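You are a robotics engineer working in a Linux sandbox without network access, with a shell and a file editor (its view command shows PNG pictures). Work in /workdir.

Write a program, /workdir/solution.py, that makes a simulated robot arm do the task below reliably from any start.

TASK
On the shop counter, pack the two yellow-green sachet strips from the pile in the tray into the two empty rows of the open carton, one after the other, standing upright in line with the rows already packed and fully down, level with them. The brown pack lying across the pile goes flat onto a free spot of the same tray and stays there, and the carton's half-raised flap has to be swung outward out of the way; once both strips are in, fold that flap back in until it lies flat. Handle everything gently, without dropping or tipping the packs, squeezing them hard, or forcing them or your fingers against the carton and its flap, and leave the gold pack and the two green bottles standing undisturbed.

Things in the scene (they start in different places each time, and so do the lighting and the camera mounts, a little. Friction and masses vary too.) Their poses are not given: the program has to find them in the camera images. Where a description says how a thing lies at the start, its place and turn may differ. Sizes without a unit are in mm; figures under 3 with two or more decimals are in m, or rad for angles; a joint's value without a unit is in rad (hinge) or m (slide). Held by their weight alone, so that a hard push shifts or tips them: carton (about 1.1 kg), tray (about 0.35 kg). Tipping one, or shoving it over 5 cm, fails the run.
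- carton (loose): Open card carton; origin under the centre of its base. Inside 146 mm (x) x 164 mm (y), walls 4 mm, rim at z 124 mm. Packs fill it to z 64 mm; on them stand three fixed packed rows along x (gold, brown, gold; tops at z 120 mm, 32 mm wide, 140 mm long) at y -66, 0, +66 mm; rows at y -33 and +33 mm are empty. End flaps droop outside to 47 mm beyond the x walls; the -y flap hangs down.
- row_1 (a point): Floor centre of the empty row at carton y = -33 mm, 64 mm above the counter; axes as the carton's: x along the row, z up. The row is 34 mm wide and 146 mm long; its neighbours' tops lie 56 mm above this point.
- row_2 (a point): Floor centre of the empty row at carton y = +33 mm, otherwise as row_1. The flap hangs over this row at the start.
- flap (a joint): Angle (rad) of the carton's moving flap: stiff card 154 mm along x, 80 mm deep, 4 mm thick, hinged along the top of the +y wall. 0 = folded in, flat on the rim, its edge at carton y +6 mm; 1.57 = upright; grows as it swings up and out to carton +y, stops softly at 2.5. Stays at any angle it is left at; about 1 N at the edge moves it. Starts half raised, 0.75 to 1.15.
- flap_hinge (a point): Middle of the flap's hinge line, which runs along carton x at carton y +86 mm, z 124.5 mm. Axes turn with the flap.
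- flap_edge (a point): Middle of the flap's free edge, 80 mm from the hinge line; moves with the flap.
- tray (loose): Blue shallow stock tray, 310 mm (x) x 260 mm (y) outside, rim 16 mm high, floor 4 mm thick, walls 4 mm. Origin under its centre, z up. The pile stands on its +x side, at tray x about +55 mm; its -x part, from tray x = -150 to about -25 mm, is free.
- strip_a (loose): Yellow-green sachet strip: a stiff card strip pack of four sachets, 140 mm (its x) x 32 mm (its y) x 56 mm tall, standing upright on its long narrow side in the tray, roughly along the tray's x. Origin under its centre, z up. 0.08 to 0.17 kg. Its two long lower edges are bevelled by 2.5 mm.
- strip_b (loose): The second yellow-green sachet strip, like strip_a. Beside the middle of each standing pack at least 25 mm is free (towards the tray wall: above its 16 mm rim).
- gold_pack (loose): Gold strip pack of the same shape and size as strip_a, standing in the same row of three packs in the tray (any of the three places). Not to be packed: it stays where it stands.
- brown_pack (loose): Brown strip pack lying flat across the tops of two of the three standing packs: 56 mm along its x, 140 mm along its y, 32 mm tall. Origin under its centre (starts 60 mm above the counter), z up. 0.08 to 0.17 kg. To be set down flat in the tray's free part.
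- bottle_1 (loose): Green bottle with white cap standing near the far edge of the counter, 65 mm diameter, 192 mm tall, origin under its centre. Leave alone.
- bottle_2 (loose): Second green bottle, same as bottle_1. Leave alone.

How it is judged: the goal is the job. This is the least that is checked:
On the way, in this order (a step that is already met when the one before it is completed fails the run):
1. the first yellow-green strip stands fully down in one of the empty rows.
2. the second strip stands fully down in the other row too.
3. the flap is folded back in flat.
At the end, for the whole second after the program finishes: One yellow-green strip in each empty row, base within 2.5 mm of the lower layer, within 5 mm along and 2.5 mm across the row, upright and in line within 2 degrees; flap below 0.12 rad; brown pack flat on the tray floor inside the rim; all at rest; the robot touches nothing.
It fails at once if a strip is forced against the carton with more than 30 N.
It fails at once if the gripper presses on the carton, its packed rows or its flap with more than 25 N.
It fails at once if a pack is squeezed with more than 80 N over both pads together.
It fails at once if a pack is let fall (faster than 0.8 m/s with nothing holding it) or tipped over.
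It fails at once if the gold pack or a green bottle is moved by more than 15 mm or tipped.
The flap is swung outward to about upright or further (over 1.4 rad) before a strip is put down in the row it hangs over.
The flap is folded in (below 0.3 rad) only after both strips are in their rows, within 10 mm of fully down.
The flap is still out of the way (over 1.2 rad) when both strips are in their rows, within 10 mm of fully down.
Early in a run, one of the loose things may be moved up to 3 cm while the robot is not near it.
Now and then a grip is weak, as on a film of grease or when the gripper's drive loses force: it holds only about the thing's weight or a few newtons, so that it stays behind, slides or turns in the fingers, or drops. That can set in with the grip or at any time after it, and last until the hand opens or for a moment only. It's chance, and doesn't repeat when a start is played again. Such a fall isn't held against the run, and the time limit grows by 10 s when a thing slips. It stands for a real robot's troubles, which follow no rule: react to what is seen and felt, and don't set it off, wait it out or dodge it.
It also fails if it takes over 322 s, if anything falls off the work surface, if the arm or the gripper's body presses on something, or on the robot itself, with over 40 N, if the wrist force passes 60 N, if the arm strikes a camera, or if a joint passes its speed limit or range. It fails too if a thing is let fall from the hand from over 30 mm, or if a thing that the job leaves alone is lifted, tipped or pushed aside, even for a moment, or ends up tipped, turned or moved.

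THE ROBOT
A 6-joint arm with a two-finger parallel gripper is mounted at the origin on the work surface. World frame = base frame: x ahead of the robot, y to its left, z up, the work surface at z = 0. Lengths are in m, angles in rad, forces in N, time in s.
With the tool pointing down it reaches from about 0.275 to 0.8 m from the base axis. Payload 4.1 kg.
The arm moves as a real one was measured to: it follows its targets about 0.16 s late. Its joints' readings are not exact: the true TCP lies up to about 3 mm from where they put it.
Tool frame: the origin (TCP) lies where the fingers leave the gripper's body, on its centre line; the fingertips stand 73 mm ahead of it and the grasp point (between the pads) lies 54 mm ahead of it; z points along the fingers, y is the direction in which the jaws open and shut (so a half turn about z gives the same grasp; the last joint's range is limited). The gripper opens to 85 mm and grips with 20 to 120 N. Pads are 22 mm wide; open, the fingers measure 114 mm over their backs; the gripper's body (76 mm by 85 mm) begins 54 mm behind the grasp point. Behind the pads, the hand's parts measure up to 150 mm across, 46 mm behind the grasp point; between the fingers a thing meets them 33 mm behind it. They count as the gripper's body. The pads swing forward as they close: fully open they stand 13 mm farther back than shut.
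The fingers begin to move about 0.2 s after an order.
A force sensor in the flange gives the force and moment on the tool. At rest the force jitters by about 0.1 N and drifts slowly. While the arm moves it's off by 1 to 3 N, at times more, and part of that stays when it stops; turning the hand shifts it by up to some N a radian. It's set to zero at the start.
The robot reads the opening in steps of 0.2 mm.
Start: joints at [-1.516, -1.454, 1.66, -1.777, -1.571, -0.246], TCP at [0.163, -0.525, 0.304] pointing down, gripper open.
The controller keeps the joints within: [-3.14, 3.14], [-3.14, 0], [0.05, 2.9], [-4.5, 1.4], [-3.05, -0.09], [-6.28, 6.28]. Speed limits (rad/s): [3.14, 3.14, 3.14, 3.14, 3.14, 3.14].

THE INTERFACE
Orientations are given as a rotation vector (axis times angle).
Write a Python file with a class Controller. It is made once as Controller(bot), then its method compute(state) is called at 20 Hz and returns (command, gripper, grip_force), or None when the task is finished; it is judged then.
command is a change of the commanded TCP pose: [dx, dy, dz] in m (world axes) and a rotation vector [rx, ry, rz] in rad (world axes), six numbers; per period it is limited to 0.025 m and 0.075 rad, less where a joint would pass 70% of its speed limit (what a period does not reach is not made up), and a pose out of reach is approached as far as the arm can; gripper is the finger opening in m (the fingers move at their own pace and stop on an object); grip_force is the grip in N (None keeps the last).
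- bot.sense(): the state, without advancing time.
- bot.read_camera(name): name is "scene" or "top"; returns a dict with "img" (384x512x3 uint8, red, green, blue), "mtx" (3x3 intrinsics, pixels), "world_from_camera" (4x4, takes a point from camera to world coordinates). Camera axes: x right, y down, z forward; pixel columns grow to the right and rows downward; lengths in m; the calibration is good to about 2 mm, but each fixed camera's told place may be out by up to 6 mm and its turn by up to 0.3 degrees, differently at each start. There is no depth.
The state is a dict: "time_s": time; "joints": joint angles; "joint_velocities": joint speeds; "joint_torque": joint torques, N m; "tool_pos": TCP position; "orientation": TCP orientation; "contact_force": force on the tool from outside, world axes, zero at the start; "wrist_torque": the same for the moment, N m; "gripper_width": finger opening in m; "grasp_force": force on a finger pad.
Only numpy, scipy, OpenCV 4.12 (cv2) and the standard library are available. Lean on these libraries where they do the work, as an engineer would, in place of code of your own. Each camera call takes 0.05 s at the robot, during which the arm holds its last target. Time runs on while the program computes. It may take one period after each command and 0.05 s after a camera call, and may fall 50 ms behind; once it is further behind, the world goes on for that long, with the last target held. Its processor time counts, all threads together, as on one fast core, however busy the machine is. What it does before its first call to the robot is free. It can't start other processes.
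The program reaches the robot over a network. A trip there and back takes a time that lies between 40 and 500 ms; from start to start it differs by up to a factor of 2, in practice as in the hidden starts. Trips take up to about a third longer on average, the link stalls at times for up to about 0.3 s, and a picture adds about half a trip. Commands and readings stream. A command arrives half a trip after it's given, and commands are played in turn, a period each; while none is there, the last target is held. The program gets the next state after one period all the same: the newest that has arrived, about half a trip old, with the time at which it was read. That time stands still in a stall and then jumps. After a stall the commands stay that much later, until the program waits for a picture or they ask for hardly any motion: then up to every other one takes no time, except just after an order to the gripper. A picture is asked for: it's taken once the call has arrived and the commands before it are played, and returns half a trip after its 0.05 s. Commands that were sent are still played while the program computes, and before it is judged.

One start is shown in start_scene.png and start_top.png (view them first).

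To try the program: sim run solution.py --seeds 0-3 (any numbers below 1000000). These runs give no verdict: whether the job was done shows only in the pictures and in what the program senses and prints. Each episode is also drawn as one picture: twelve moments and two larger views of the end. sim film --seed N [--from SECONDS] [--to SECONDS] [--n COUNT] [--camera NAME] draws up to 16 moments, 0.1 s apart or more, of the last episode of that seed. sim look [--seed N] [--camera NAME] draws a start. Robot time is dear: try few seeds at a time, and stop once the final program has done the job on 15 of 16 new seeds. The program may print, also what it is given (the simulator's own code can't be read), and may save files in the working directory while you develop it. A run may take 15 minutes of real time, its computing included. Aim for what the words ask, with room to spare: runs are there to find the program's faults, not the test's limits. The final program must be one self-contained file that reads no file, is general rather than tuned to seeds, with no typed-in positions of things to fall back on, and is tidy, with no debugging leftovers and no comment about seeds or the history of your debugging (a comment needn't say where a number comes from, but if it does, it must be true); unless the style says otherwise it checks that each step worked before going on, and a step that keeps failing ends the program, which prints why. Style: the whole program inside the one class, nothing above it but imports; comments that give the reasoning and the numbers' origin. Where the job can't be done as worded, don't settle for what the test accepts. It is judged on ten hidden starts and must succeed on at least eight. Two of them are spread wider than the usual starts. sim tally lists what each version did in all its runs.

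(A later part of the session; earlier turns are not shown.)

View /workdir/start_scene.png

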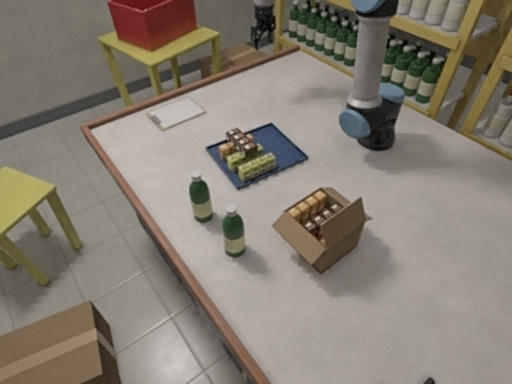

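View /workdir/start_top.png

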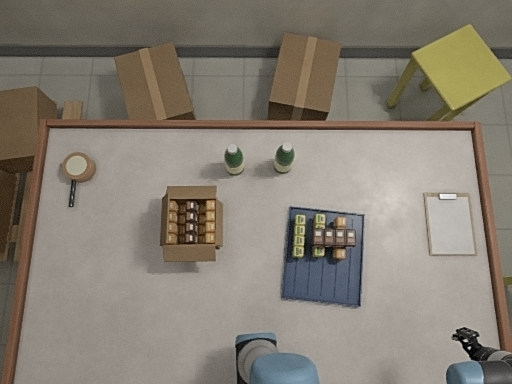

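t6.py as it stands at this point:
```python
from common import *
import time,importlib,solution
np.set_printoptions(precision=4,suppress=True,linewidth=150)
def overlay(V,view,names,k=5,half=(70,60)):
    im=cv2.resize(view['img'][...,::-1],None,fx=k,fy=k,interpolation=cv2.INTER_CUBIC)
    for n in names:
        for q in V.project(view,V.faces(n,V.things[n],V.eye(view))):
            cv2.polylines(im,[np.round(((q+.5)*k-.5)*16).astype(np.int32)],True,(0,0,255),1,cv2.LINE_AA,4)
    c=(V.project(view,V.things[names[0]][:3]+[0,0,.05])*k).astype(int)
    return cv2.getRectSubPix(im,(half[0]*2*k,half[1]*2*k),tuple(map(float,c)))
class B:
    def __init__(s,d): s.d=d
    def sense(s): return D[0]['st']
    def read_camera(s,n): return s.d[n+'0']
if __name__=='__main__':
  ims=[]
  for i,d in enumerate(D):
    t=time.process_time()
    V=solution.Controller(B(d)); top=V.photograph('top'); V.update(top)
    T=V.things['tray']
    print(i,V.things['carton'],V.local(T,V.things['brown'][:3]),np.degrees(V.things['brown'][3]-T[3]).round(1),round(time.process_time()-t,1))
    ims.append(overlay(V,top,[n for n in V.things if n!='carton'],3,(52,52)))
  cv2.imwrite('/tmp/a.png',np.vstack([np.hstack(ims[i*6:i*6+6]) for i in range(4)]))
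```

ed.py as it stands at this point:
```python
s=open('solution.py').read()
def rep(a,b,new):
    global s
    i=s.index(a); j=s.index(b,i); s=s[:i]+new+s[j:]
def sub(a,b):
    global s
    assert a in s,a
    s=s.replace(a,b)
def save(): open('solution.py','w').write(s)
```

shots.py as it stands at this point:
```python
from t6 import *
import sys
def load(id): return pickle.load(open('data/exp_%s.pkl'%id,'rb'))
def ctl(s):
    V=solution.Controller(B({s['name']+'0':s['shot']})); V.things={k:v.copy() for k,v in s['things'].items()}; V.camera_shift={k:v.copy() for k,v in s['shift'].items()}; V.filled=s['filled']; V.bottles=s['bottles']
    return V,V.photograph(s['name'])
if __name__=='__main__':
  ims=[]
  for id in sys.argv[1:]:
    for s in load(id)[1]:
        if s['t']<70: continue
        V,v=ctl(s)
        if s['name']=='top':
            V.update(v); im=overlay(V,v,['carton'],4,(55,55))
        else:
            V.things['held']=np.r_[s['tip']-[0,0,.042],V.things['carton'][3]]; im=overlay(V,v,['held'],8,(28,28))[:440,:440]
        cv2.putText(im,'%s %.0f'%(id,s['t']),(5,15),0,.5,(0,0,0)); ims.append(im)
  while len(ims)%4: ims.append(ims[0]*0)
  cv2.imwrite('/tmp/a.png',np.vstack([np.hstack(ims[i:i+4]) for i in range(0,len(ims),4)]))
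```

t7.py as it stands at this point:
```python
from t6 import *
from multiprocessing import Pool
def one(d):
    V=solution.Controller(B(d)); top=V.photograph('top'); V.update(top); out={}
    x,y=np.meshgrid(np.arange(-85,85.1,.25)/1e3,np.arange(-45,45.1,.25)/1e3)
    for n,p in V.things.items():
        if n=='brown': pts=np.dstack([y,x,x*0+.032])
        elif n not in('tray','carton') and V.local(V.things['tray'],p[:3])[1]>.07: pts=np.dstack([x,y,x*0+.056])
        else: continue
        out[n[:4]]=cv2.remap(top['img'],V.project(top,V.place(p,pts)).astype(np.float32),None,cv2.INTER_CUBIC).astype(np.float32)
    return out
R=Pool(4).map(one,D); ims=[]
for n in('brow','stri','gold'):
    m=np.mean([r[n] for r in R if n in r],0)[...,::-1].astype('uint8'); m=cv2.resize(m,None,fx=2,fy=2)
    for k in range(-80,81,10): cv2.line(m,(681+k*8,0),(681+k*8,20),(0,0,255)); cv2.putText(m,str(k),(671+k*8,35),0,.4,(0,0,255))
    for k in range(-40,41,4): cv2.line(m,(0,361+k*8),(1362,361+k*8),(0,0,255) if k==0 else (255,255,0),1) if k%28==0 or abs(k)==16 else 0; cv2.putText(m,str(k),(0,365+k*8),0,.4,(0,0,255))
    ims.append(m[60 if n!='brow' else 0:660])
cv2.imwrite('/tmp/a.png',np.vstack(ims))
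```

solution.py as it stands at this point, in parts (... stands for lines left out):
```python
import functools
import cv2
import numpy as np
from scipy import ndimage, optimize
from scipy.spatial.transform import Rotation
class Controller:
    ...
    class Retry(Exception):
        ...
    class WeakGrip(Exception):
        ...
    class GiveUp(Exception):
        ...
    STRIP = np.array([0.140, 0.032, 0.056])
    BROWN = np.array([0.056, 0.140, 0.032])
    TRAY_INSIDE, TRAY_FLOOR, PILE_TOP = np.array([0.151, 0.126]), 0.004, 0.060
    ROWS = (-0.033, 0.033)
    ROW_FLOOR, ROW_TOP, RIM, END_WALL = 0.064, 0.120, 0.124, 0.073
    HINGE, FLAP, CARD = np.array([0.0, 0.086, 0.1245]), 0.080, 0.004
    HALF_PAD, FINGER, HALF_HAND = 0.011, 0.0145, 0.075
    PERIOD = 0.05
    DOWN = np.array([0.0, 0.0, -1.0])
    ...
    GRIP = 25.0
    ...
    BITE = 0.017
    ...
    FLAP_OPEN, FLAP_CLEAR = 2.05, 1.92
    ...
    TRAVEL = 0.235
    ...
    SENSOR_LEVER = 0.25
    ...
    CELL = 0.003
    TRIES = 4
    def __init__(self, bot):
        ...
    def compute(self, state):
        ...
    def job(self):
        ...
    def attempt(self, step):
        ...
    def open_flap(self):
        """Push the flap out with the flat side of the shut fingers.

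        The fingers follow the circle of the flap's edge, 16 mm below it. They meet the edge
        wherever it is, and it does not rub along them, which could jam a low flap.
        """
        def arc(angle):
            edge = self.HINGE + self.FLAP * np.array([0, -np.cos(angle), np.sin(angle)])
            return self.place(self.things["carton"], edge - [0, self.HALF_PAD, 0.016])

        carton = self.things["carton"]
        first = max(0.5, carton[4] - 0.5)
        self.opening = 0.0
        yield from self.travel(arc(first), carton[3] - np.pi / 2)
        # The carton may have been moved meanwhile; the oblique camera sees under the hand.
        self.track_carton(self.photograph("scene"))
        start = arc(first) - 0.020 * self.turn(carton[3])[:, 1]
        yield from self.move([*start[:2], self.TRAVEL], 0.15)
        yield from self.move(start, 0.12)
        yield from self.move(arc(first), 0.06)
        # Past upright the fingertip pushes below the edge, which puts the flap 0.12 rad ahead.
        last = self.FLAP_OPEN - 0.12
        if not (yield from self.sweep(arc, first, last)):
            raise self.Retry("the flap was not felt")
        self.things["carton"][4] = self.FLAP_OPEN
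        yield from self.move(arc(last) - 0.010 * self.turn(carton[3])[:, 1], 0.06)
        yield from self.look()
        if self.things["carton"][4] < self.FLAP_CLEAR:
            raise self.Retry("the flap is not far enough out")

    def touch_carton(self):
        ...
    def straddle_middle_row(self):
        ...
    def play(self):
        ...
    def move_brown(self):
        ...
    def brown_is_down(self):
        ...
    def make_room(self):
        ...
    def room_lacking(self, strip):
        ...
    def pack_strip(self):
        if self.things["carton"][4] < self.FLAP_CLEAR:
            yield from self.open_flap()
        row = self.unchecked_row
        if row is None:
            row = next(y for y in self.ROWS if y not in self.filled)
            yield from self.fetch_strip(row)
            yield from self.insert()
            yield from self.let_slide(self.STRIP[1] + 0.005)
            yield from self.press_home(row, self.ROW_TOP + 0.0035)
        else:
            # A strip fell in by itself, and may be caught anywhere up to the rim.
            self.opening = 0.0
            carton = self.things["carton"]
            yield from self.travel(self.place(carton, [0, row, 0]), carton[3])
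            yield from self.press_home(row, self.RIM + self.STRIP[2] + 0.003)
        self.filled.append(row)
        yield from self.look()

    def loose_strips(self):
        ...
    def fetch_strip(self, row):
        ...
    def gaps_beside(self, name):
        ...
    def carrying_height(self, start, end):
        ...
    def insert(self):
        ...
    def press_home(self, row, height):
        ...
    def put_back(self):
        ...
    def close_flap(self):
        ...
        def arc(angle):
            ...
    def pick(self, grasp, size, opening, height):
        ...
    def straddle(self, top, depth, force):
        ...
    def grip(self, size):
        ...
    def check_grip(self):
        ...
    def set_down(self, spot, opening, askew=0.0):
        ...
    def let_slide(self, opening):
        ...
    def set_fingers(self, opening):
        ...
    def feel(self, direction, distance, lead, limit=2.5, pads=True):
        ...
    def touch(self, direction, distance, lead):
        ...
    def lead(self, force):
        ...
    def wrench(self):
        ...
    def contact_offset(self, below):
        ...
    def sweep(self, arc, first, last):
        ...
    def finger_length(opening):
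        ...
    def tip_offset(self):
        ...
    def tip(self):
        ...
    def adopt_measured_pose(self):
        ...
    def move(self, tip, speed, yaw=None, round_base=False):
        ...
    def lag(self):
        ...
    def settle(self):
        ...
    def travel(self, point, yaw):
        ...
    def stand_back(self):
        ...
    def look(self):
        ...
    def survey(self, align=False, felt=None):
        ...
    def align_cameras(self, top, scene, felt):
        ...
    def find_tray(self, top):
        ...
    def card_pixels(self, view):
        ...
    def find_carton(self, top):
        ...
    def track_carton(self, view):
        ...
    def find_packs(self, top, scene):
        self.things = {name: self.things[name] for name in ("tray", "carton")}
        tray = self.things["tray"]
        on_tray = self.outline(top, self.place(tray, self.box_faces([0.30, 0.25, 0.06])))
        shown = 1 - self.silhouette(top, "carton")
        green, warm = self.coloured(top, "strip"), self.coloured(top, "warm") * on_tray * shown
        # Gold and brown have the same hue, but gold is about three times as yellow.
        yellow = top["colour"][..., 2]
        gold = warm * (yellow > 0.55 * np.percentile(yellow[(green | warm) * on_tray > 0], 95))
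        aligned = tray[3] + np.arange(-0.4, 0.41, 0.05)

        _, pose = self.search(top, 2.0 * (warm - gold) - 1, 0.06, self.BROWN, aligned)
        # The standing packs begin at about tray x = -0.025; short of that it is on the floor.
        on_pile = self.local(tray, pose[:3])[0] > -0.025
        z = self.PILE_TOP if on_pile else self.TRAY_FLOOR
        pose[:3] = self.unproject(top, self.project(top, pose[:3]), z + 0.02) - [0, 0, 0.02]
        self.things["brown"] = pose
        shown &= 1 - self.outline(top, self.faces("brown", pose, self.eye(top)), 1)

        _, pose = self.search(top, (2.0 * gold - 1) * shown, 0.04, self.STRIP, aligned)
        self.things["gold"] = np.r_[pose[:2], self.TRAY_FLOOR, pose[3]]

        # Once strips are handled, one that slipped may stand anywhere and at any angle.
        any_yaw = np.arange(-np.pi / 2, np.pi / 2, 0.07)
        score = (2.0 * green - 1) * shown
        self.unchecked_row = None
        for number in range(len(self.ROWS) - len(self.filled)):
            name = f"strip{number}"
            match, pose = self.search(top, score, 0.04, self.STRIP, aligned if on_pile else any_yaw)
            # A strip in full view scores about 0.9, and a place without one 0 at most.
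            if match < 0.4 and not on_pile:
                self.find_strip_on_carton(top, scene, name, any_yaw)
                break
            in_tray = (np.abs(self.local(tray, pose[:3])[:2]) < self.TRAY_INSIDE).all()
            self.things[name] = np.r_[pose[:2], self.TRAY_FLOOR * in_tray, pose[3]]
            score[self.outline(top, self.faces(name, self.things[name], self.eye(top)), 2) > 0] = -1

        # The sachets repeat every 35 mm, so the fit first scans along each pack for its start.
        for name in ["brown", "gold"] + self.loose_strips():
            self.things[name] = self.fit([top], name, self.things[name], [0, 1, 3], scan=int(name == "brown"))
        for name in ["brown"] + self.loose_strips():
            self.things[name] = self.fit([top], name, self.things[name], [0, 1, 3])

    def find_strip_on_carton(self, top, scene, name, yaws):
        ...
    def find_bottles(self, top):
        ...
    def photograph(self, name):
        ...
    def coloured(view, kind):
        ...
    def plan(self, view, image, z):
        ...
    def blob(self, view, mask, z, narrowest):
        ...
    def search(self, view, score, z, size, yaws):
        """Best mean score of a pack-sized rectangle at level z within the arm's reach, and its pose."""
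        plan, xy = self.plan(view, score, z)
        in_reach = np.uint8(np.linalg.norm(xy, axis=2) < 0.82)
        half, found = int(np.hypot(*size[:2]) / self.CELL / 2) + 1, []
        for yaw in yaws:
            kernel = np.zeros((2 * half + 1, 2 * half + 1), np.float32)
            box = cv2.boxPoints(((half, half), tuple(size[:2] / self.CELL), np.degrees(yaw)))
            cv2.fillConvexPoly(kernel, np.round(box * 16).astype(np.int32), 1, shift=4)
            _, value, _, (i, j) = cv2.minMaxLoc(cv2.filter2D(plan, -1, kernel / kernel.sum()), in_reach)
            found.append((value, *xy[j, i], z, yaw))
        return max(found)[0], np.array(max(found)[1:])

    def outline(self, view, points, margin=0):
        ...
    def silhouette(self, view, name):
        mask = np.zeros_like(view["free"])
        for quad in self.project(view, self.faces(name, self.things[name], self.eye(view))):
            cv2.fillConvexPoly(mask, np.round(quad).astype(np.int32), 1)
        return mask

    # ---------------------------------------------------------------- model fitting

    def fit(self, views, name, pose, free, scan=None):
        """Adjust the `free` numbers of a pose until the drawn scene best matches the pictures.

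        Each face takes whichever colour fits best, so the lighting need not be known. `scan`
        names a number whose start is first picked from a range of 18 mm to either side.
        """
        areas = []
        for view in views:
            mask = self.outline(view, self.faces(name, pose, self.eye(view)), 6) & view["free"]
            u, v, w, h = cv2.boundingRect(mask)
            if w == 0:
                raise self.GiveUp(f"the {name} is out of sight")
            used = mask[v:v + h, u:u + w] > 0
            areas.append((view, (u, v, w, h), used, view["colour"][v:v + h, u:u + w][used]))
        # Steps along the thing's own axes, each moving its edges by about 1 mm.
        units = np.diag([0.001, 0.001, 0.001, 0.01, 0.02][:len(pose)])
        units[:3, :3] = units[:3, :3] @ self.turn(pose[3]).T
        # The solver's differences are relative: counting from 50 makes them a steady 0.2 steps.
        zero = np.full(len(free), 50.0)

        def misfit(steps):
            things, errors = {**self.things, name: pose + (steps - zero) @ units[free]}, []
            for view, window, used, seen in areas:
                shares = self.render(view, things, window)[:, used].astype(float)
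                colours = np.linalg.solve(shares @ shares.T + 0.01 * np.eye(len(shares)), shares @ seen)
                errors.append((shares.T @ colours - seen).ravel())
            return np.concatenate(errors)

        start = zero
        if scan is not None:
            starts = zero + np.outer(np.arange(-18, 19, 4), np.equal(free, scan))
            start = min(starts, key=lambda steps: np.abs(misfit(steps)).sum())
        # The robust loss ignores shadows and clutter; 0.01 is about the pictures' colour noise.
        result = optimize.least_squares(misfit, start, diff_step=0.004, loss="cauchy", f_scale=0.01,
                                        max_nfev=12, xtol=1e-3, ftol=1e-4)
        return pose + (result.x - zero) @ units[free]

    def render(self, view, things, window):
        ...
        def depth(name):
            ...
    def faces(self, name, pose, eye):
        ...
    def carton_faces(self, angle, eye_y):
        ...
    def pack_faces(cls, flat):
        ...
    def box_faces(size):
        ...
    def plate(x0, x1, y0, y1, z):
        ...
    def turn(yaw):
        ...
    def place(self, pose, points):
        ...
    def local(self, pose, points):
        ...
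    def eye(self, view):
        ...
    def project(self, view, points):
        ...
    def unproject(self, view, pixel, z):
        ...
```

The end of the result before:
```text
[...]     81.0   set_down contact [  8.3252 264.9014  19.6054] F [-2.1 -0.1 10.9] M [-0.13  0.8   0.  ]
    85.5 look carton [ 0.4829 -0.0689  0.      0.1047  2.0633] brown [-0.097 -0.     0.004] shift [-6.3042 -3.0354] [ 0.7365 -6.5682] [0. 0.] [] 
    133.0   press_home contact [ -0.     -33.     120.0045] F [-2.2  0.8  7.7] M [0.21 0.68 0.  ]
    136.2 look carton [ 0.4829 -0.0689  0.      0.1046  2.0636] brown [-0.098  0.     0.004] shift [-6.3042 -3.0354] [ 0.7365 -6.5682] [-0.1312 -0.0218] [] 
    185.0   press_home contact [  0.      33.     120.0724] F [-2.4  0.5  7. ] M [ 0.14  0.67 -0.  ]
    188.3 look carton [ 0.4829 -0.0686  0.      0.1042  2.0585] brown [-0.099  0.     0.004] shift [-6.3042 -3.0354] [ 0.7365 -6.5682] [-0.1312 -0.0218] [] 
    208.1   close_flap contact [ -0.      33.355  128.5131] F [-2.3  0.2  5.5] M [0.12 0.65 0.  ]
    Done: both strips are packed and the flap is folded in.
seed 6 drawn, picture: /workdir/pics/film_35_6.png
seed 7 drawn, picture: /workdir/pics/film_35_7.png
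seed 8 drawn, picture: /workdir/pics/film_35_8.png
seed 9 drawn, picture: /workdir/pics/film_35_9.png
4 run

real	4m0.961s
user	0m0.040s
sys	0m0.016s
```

```bash
cd /workdir; cat > t10.py <<'E'
from t6 import *
V=solution.Controller(B(D[20])); F=V.fit
def f(v,n,p,*a,**k):
    r=F(v,n,p,*a,**k)
    if n=='strip0': print(p,r)
    return r
V.fit=f; V.survey(True); top=V.photograph('top')
a=overlay(V,top,['strip0','carton'],12,(35,35)); V.things['x']=V.things['strip0']
cv2.imwrite('/tmp/a.png',a)
E
python3 t10.py
```

View /tmp/a.png

```text
[ 0.554   0.01    0.004  -0.0065] [ 0.5536  0.0101  0.004  -0.0173]
[ 0.5536  0.0101  0.004  -0.0173] [ 0.5536  0.0101  0.004  -0.0173]
```

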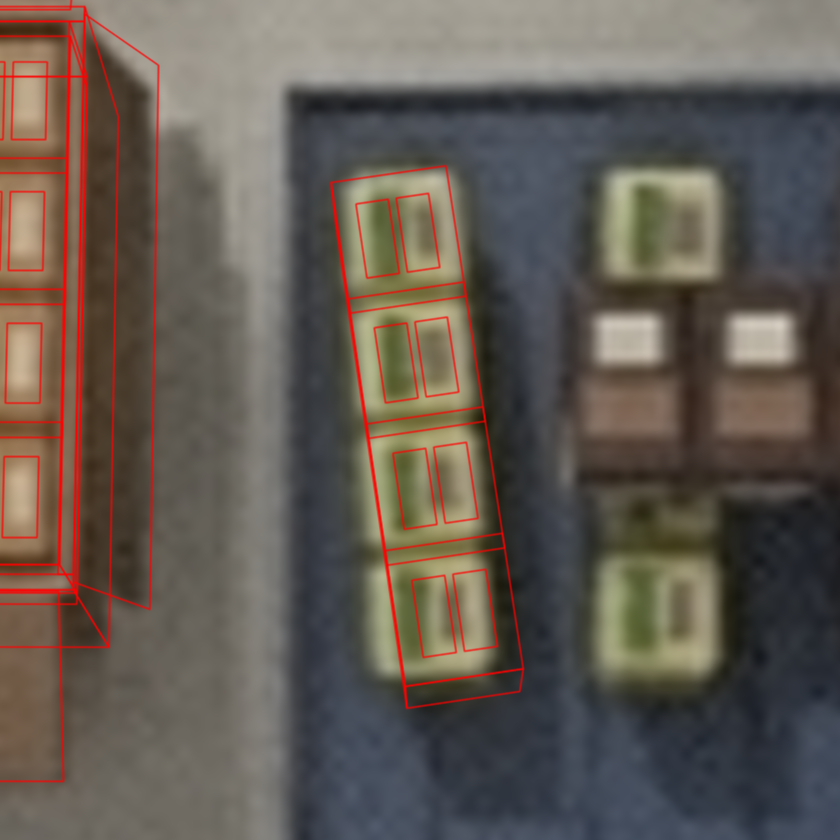

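```bash
cd /workdir; python3 - <<'E'
from ed import *
sub("""        in_reach = np.uint8""","""        # Blurred colours make a pack look too wide; smoothing puts the best place in its middle.
        plan = cv2.GaussianBlur(plan, (0, 0), 1.5)
        in_reach = np.uint8""")
sub("free, scan=None):","free, scan=()):")
sub("""`scan`
        names a number whose start is first picked from a range of 18 mm to either side.""","""`scan`
        gives for each free number how many steps to either side to try before refining.""")
rep("        if scan is not None:","        # The robust loss","""        for axis, span in zip(np.eye(len(free)), scan):
            starts = start + np.outer(np.arange(-span, span + 1, 3), axis)
            start = min(starts, key=lambda steps: np.abs(misfit(steps)).sum())
""")
rep("        # The sachets repeat every","        for name in [\"brown\"] + self.loose","""        # The labels repeat, which gives the fit false minima; a scan finds the true one's basin.
        for name in ["brown", "gold"] + self.loose_strips():
            scan = (6, 18, 12) if name == "brown" else (18, 6, 12)
            self.things[name] = self.fit([top], name, self.things[name], [0, 1, 3], scan)
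""")
sub("""            areas.append((view, (u, v, w, h), used, view["colour"][v:v + h, u:u + w][used]))""","""            seen = view["colour"][v:v + h, u:u + w][used]
            areas.append((view, (u, v, w, h), used, seen - seen.mean(0)))""")
sub("                colours = np.linalg.solve(shares @ shares.T + 0.01 *","                # The damping keeps a face seen edge-on from taking a wild colour.\n                colours = np.linalg.solve(shares @ shares.T + 0.2 *")
# flap
sub("""        # Past upright the fingertip pushes below the edge, which puts the flap 0.12 rad ahead.
        last = self.FLAP_OPEN - 0.12""","""        # Past upright the fingertip pushes below the edge, which puts the flap 0.1 rad ahead.
        last = self.FLAP_OPEN - 0.1""")
sub("""        if self.things["carton"][4] < self.FLAP_CLEAR:
            raise self.Retry("the flap is not far enough out")""","""        # Uncorrected cameras can leave it short. Just past upright is enough for feeling the
        # carton; pack_strip opens it further if need be.
        if self.things["carton"][4] < 1.7:
            raise self.Retry("the flap is not far enough out")""")
save()
E
cat > t11.py <<'E'
from shots import *
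from multiprocessing import Pool
rng=np.random.default_rng(0)
def one(d):
    V=solution.Controller(B(d)); V.survey(); top=V.photograph('top'); out=[]
    for n in ['brown']+V.loose_strips():
        p=V.things[n].copy(); E=[]
        for k in range(5):
            q=p+np.r_[rng.uniform(-.004,.004,2),0,rng.uniform(-.09,.09)]
            r=V.fit([top],n,V.fit([top],n,q,[0,1,3],(6,18,12) if n=='brown' else (18,6,12)),[0,1,3]); E.append(np.abs(np.r_[V.local(p,r[:3])[:2]*1e3,np.degrees(r[3]-p[3])]))
        out.append(np.max(E,0).round(1))
    return out
for i,r in enumerate(Pool(4).map(one,D)): print(i,*r)
E
OMP_NUM_THREADS=1 python3 t11.py;OMP_NUM_THREADS=1 python3 t7.py
```

```text
0 [0. 0. 0.] [0.3 0.2 0.1] [0.2 0.1 0.1]
1 [0.  0.  0.2] [0.  0.1 0. ] [0.4 0.1 0.1]
2 [0.  0.  0.1] [0. 0. 0.] [0.  0.1 0.1]
3 [0.1 0.1 0.1] [0. 0. 0.] [1.1 1.  0.1]
4 [0. 0. 0.] [0.2 0.5 0.2] [0.1 0.  0. ]
5 [0.1 0.  0. ] [0.  0.2 0.1] [0.4 0.2 0. ]
6 [0. 0. 0.] [0.1 0.2 0.1] [0. 0. 0.]
7 [0.  0.  0.1] [0. 0. 0.] [0.4 0.1 0. ]
8 [0. 0. 0.] [0.3 0.3 0.2] [0.6 0.2 0.1]
9 [0.  0.1 0. ] [0. 0. 0.] [0. 0. 0.]
10 [0. 0. 0.] [0.1 0.  0. ] [0.5 0.1 0. ]
11 [0.1 0.1 0.1] [0. 0. 0.] [0.  0.1 0. ]
12 [0. 0. 0.] [0. 0. 0.] [0.1 0.1 0.1]
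13 [0.1 0.  0. ] [0.  0.  0.1] [0.  0.1 0. ]
14 [0. 0. 0.] [0. 0. 0.] [0.1 0.7 1. ]
15 [0.1 0.  0.2] [0.1 0.  0.1] [0. 0. 0.]
16 [0. 0. 0.] [0.3 0.4 0.2] [0.1 0.  0.1]
17 [0. 0. 0.] [0.1 0.1 0. ] [0.9 1.5 0.3]
18 [0. 0. 0.] [0.1 0.4 0.5] [0.2 0.6 1. ]
19 [0.  0.1 0.1] [0.1 0.2 0.1] [0.4 0.3 0.2]
20 [0.1 0.  0.2] [0.1 0.4 0.2] [0.2 1.3 0.8]
21 [0. 0. 0.] [0.1 0.2 0.1] [0.5 0.6 0. ]
22 [0. 0. 0.] [0. 0. 0.] [1.6 1.1 0.2]
23 [0.  0.  0.1] [0. 0. 0.] [0.9 0.3 0.1]
multiprocessing.pool.RemoteTraceback: 
"""
Traceback (most recent call last):
  File "/workdir/t7.py", line 4, in one
    V=solution.Controller(B(d)); top=V.photograph('top'); V.update(top); out={}
                                                          ^^^^^^^^
AttributeError: 'Controller' object has no attribute 'update'. Did you mean: 'plate'?
"""

The above exception was the direct cause of the following exception:

Traceback (most recent call last):
  File "/workdir/t7.py", line 12, in <module>
    R=Pool(4).map(one,D); ims=[]
AttributeError: 'Controller' object has no attribute 'update'
```

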